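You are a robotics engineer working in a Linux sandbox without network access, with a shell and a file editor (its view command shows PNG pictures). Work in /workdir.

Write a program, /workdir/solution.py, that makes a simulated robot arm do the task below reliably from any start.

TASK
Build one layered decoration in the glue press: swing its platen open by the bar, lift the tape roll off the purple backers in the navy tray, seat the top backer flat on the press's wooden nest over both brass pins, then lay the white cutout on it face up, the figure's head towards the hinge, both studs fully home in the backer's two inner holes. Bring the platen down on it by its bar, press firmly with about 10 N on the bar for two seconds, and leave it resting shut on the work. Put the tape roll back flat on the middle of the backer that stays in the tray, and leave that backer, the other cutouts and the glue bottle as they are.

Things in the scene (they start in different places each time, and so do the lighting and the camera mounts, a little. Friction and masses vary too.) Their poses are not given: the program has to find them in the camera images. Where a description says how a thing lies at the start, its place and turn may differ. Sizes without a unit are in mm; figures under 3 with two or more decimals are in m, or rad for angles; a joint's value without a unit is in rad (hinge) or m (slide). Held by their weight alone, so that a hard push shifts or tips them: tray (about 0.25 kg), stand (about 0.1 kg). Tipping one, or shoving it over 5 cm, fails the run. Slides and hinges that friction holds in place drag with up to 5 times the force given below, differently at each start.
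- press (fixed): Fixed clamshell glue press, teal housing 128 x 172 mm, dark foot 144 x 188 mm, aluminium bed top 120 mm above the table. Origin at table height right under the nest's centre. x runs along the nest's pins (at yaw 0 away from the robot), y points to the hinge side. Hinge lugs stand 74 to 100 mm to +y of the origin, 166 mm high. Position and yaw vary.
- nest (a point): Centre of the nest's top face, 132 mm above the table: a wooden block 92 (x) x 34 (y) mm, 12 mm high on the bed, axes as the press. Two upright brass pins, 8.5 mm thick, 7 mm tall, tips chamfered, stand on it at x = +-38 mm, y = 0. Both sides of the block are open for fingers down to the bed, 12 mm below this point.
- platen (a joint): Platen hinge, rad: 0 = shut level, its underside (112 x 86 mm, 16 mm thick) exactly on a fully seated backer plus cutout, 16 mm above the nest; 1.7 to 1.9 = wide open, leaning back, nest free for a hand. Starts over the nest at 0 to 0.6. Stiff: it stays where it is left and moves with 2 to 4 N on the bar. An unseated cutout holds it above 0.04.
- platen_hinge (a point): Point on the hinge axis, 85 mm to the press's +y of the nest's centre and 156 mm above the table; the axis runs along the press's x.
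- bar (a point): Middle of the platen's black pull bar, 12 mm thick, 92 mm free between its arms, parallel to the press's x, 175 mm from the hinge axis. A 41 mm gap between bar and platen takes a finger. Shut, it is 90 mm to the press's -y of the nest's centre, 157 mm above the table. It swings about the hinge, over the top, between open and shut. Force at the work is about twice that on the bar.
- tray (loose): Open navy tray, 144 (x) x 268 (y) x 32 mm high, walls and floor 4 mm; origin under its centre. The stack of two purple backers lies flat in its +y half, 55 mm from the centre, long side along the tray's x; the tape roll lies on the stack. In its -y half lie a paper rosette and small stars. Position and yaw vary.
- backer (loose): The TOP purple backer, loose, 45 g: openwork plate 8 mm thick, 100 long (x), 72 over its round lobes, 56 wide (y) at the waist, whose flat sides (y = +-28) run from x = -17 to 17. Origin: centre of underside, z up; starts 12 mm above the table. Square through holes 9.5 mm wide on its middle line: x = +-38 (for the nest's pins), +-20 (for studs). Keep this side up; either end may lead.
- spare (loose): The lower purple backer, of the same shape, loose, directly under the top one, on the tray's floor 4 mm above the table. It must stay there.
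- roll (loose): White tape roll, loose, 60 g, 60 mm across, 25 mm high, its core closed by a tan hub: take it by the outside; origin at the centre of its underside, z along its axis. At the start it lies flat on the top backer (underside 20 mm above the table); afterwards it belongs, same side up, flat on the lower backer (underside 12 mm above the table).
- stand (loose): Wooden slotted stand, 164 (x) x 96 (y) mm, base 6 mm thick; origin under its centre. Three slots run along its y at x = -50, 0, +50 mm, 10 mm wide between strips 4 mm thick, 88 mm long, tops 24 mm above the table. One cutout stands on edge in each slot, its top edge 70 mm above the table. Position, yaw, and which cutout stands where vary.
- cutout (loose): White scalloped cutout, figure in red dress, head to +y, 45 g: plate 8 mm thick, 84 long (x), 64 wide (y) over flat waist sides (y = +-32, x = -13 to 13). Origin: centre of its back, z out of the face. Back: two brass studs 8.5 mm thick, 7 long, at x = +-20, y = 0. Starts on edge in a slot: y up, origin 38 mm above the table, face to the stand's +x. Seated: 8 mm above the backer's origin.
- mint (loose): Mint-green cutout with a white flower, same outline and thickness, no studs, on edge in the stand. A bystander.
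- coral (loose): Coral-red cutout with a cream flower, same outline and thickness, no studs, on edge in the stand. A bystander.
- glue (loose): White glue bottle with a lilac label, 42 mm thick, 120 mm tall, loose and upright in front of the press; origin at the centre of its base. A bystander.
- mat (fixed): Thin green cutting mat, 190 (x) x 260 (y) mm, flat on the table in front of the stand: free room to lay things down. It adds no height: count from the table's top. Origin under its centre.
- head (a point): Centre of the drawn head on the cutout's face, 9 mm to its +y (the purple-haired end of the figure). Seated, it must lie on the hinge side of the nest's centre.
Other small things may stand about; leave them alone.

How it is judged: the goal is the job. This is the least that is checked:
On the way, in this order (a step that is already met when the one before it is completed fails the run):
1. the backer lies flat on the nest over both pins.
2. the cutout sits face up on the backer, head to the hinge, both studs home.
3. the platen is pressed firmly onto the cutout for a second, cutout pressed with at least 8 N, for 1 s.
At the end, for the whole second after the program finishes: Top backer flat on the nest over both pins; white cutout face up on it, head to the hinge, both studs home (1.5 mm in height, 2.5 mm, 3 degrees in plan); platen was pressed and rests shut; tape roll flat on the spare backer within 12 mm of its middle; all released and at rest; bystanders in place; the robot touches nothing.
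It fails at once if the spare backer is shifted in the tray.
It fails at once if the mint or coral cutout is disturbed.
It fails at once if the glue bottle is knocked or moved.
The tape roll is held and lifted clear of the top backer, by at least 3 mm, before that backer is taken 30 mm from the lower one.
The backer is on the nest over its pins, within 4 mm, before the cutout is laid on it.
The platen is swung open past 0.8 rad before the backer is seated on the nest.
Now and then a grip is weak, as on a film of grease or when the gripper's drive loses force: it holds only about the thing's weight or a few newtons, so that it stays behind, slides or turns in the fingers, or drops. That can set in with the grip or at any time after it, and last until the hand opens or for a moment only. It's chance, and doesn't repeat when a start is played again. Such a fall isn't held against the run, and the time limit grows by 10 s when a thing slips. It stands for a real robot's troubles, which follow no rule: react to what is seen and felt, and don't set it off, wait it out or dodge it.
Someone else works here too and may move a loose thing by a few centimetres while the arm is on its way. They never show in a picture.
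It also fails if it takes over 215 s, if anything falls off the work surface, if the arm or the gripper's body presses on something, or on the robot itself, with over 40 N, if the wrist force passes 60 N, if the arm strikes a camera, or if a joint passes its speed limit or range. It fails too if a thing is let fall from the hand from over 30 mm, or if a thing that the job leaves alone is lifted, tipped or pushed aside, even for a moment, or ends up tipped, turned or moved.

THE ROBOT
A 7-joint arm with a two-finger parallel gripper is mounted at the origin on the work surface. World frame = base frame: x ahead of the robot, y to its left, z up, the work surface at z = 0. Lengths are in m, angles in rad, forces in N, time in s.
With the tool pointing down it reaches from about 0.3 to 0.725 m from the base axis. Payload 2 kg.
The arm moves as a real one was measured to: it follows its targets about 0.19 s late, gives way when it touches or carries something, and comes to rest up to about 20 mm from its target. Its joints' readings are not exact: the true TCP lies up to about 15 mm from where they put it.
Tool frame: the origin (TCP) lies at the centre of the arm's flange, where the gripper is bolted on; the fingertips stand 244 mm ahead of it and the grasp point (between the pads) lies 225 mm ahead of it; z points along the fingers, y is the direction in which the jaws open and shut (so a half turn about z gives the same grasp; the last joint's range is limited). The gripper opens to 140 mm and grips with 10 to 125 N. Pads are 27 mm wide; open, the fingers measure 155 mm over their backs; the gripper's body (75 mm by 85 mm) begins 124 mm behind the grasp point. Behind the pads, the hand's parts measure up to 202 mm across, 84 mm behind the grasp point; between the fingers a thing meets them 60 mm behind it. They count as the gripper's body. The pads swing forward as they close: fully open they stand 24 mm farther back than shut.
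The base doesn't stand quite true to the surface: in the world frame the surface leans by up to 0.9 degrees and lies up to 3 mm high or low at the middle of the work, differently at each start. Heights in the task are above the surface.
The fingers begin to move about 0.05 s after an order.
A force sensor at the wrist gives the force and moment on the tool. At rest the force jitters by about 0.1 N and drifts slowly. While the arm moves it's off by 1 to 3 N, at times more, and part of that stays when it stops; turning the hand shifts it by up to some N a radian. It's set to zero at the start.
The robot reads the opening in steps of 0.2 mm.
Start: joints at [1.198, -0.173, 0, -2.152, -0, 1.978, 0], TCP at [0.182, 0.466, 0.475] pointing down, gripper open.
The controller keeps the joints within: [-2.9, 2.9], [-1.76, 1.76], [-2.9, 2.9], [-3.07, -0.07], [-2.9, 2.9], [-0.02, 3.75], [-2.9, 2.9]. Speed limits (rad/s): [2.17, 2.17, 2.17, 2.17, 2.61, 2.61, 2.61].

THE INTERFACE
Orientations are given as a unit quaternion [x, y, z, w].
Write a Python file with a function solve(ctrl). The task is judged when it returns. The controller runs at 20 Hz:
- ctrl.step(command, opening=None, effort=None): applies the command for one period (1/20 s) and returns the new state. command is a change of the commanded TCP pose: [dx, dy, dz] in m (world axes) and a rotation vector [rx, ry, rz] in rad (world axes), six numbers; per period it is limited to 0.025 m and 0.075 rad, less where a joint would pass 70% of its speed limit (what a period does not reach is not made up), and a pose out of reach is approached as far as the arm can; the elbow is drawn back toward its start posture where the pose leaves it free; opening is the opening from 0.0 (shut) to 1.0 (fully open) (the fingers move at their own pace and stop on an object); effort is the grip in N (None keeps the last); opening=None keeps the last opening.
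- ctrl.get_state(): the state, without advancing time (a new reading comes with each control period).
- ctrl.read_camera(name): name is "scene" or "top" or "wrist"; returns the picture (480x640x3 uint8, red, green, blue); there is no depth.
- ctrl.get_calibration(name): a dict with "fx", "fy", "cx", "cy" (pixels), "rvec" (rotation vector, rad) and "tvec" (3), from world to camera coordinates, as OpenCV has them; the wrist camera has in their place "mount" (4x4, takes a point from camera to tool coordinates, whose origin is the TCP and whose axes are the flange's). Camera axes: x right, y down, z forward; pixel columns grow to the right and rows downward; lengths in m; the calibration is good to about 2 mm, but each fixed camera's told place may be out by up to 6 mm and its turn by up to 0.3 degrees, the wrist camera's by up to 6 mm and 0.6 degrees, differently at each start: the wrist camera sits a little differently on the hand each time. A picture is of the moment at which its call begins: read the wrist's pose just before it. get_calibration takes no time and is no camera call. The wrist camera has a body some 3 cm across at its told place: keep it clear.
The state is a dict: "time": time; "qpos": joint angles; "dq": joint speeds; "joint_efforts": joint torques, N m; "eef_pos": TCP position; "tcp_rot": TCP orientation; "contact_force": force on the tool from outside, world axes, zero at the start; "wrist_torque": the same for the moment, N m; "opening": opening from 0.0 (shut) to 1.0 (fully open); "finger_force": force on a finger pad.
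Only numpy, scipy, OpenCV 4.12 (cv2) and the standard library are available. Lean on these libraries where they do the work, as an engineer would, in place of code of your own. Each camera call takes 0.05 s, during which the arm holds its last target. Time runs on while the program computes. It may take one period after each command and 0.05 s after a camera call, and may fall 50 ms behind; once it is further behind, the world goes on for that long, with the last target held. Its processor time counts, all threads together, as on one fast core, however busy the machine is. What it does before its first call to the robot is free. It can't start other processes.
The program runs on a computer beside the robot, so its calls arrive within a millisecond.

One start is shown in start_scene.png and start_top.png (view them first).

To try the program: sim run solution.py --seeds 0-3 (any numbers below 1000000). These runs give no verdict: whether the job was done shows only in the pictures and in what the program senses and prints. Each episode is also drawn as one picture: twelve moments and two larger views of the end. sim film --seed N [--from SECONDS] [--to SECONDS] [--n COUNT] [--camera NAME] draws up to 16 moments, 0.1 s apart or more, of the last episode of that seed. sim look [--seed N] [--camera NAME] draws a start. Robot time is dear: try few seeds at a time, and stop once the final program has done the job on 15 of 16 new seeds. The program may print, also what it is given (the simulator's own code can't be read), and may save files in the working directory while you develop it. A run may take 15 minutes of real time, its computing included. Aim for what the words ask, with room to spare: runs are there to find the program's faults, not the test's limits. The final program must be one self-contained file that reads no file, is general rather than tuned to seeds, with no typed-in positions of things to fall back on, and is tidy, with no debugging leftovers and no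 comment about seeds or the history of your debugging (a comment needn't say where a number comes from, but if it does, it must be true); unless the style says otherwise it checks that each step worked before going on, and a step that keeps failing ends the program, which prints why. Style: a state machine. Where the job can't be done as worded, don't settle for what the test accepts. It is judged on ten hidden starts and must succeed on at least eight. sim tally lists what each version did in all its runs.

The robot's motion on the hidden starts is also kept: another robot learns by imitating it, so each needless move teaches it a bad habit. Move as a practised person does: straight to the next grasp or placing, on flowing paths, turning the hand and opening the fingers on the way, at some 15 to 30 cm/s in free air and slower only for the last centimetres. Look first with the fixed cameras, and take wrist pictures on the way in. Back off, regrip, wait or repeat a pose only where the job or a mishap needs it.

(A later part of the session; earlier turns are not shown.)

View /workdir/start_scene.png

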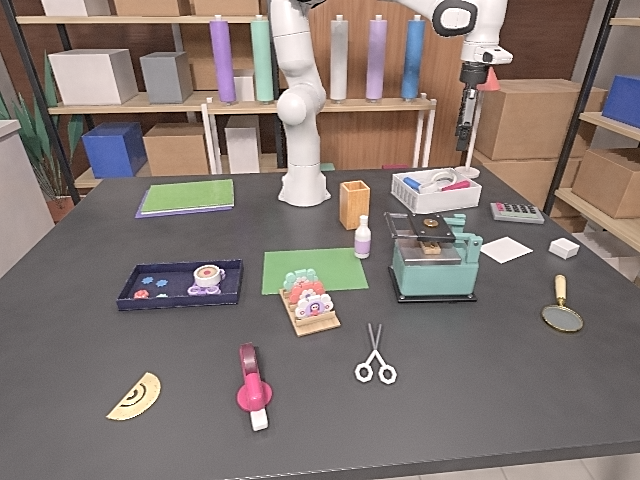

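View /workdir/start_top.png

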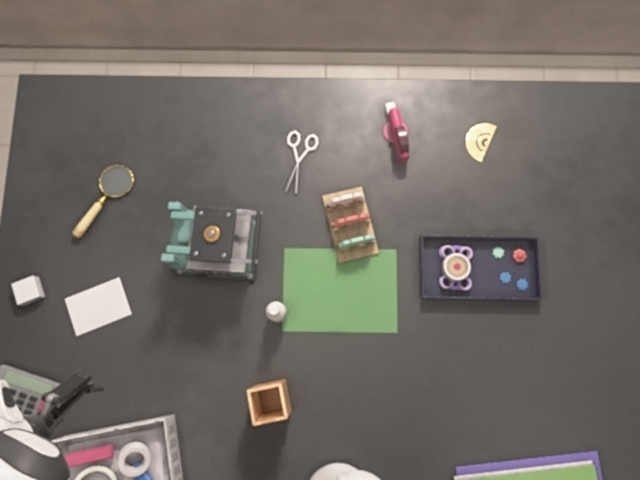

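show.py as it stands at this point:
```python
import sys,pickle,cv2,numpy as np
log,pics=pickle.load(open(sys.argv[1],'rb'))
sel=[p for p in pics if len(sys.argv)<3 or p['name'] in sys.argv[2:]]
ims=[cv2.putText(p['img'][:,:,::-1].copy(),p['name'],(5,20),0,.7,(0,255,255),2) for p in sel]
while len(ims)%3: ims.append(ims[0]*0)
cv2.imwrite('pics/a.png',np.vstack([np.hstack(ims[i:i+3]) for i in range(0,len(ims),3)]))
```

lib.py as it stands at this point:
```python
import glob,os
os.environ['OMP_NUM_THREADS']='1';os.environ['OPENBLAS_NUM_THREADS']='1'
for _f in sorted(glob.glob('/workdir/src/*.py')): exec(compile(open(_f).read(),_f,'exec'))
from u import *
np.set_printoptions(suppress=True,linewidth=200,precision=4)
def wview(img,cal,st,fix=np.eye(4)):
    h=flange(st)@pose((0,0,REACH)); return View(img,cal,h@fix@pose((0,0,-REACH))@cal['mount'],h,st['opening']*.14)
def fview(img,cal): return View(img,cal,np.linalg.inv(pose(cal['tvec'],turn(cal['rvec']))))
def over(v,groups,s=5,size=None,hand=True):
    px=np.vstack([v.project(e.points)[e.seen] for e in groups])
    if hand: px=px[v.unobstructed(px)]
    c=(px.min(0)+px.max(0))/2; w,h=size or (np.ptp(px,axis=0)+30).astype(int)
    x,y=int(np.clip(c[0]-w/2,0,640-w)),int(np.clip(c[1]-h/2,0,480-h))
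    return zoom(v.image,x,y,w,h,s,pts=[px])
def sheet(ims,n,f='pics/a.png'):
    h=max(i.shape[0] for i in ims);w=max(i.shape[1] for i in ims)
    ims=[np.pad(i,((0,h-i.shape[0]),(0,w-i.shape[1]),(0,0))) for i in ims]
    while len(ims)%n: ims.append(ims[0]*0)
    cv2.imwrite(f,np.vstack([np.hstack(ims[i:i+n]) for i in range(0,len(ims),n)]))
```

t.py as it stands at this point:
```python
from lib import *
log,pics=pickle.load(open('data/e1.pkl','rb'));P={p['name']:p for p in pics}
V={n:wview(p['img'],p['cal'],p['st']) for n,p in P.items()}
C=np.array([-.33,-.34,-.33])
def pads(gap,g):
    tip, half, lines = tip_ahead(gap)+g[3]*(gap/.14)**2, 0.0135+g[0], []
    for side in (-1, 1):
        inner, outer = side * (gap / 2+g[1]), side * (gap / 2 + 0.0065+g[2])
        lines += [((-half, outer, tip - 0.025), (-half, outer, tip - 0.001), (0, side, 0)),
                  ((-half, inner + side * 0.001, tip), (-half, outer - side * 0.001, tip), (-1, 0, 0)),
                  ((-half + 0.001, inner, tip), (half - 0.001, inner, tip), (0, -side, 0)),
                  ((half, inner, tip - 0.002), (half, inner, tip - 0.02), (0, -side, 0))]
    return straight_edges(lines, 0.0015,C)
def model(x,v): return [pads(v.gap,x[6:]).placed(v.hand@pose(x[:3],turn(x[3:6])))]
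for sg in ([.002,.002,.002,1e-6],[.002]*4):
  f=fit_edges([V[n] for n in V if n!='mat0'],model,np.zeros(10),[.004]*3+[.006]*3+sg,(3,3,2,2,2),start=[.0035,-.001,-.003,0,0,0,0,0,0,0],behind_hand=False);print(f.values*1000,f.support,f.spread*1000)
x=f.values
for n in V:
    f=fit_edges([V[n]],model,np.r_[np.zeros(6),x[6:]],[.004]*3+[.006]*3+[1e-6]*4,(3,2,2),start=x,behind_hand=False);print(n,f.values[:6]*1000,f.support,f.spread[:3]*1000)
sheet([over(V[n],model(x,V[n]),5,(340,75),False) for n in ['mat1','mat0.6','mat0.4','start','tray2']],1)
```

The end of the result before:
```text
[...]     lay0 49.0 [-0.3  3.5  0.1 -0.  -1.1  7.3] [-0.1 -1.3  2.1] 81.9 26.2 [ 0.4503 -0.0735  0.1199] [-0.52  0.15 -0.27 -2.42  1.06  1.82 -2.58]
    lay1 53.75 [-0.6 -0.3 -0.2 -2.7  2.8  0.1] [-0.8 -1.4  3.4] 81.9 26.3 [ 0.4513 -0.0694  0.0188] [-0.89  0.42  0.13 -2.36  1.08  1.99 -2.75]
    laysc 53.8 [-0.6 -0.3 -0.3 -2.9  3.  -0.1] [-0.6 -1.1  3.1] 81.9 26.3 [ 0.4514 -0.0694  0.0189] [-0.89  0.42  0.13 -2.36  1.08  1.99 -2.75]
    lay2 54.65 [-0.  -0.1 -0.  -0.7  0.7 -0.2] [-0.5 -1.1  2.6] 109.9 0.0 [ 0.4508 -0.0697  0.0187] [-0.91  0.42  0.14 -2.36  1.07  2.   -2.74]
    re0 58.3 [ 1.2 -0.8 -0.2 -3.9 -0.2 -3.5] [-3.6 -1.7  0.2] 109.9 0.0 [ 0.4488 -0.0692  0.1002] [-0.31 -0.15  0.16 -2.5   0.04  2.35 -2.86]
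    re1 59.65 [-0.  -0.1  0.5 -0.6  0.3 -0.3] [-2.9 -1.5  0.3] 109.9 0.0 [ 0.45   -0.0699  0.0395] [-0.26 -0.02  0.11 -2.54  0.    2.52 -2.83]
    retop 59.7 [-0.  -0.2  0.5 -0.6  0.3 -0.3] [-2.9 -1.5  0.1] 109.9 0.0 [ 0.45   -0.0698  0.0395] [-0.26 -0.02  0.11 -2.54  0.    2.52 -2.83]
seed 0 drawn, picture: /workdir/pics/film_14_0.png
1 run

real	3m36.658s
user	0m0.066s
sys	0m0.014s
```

```bash
cd /workdir; cp data/run_61f3f2.pkl data/e2.pkl; python3 show.py data/e2.pkl bar0 bar2 open nest0 nest1 roll2 back0 back2 ins0 ins1 ins2 ins4; cp pics/a.png pics/b.png;  python3 show.py data/e2.pkl cut0 cut1 cut3 lay1 laysc lay2 re0 re1 retop opensc opentop roll4
cat > t.py <<'E'
from lib import *
log,pics=pickle.load(open('data/e2.pkl','rb'))
g=lambda k:np.array([l[k] for l in log]); t=g('time')
plot([('err',t,np.clip(g('err')[:,:3]*1000,-10,10)),('rot',t,np.clip(g('err')[:,3:]*1000,-30,30)),('F',t,g('contact_force')),('trim',t,g('trim')),('z',t,g('eef_pos'))],W=1900)
E
python3 t.py
```

View /workdir/pics/b.png

View /workdir/pics/a.png

View /workdir/pics/p.png

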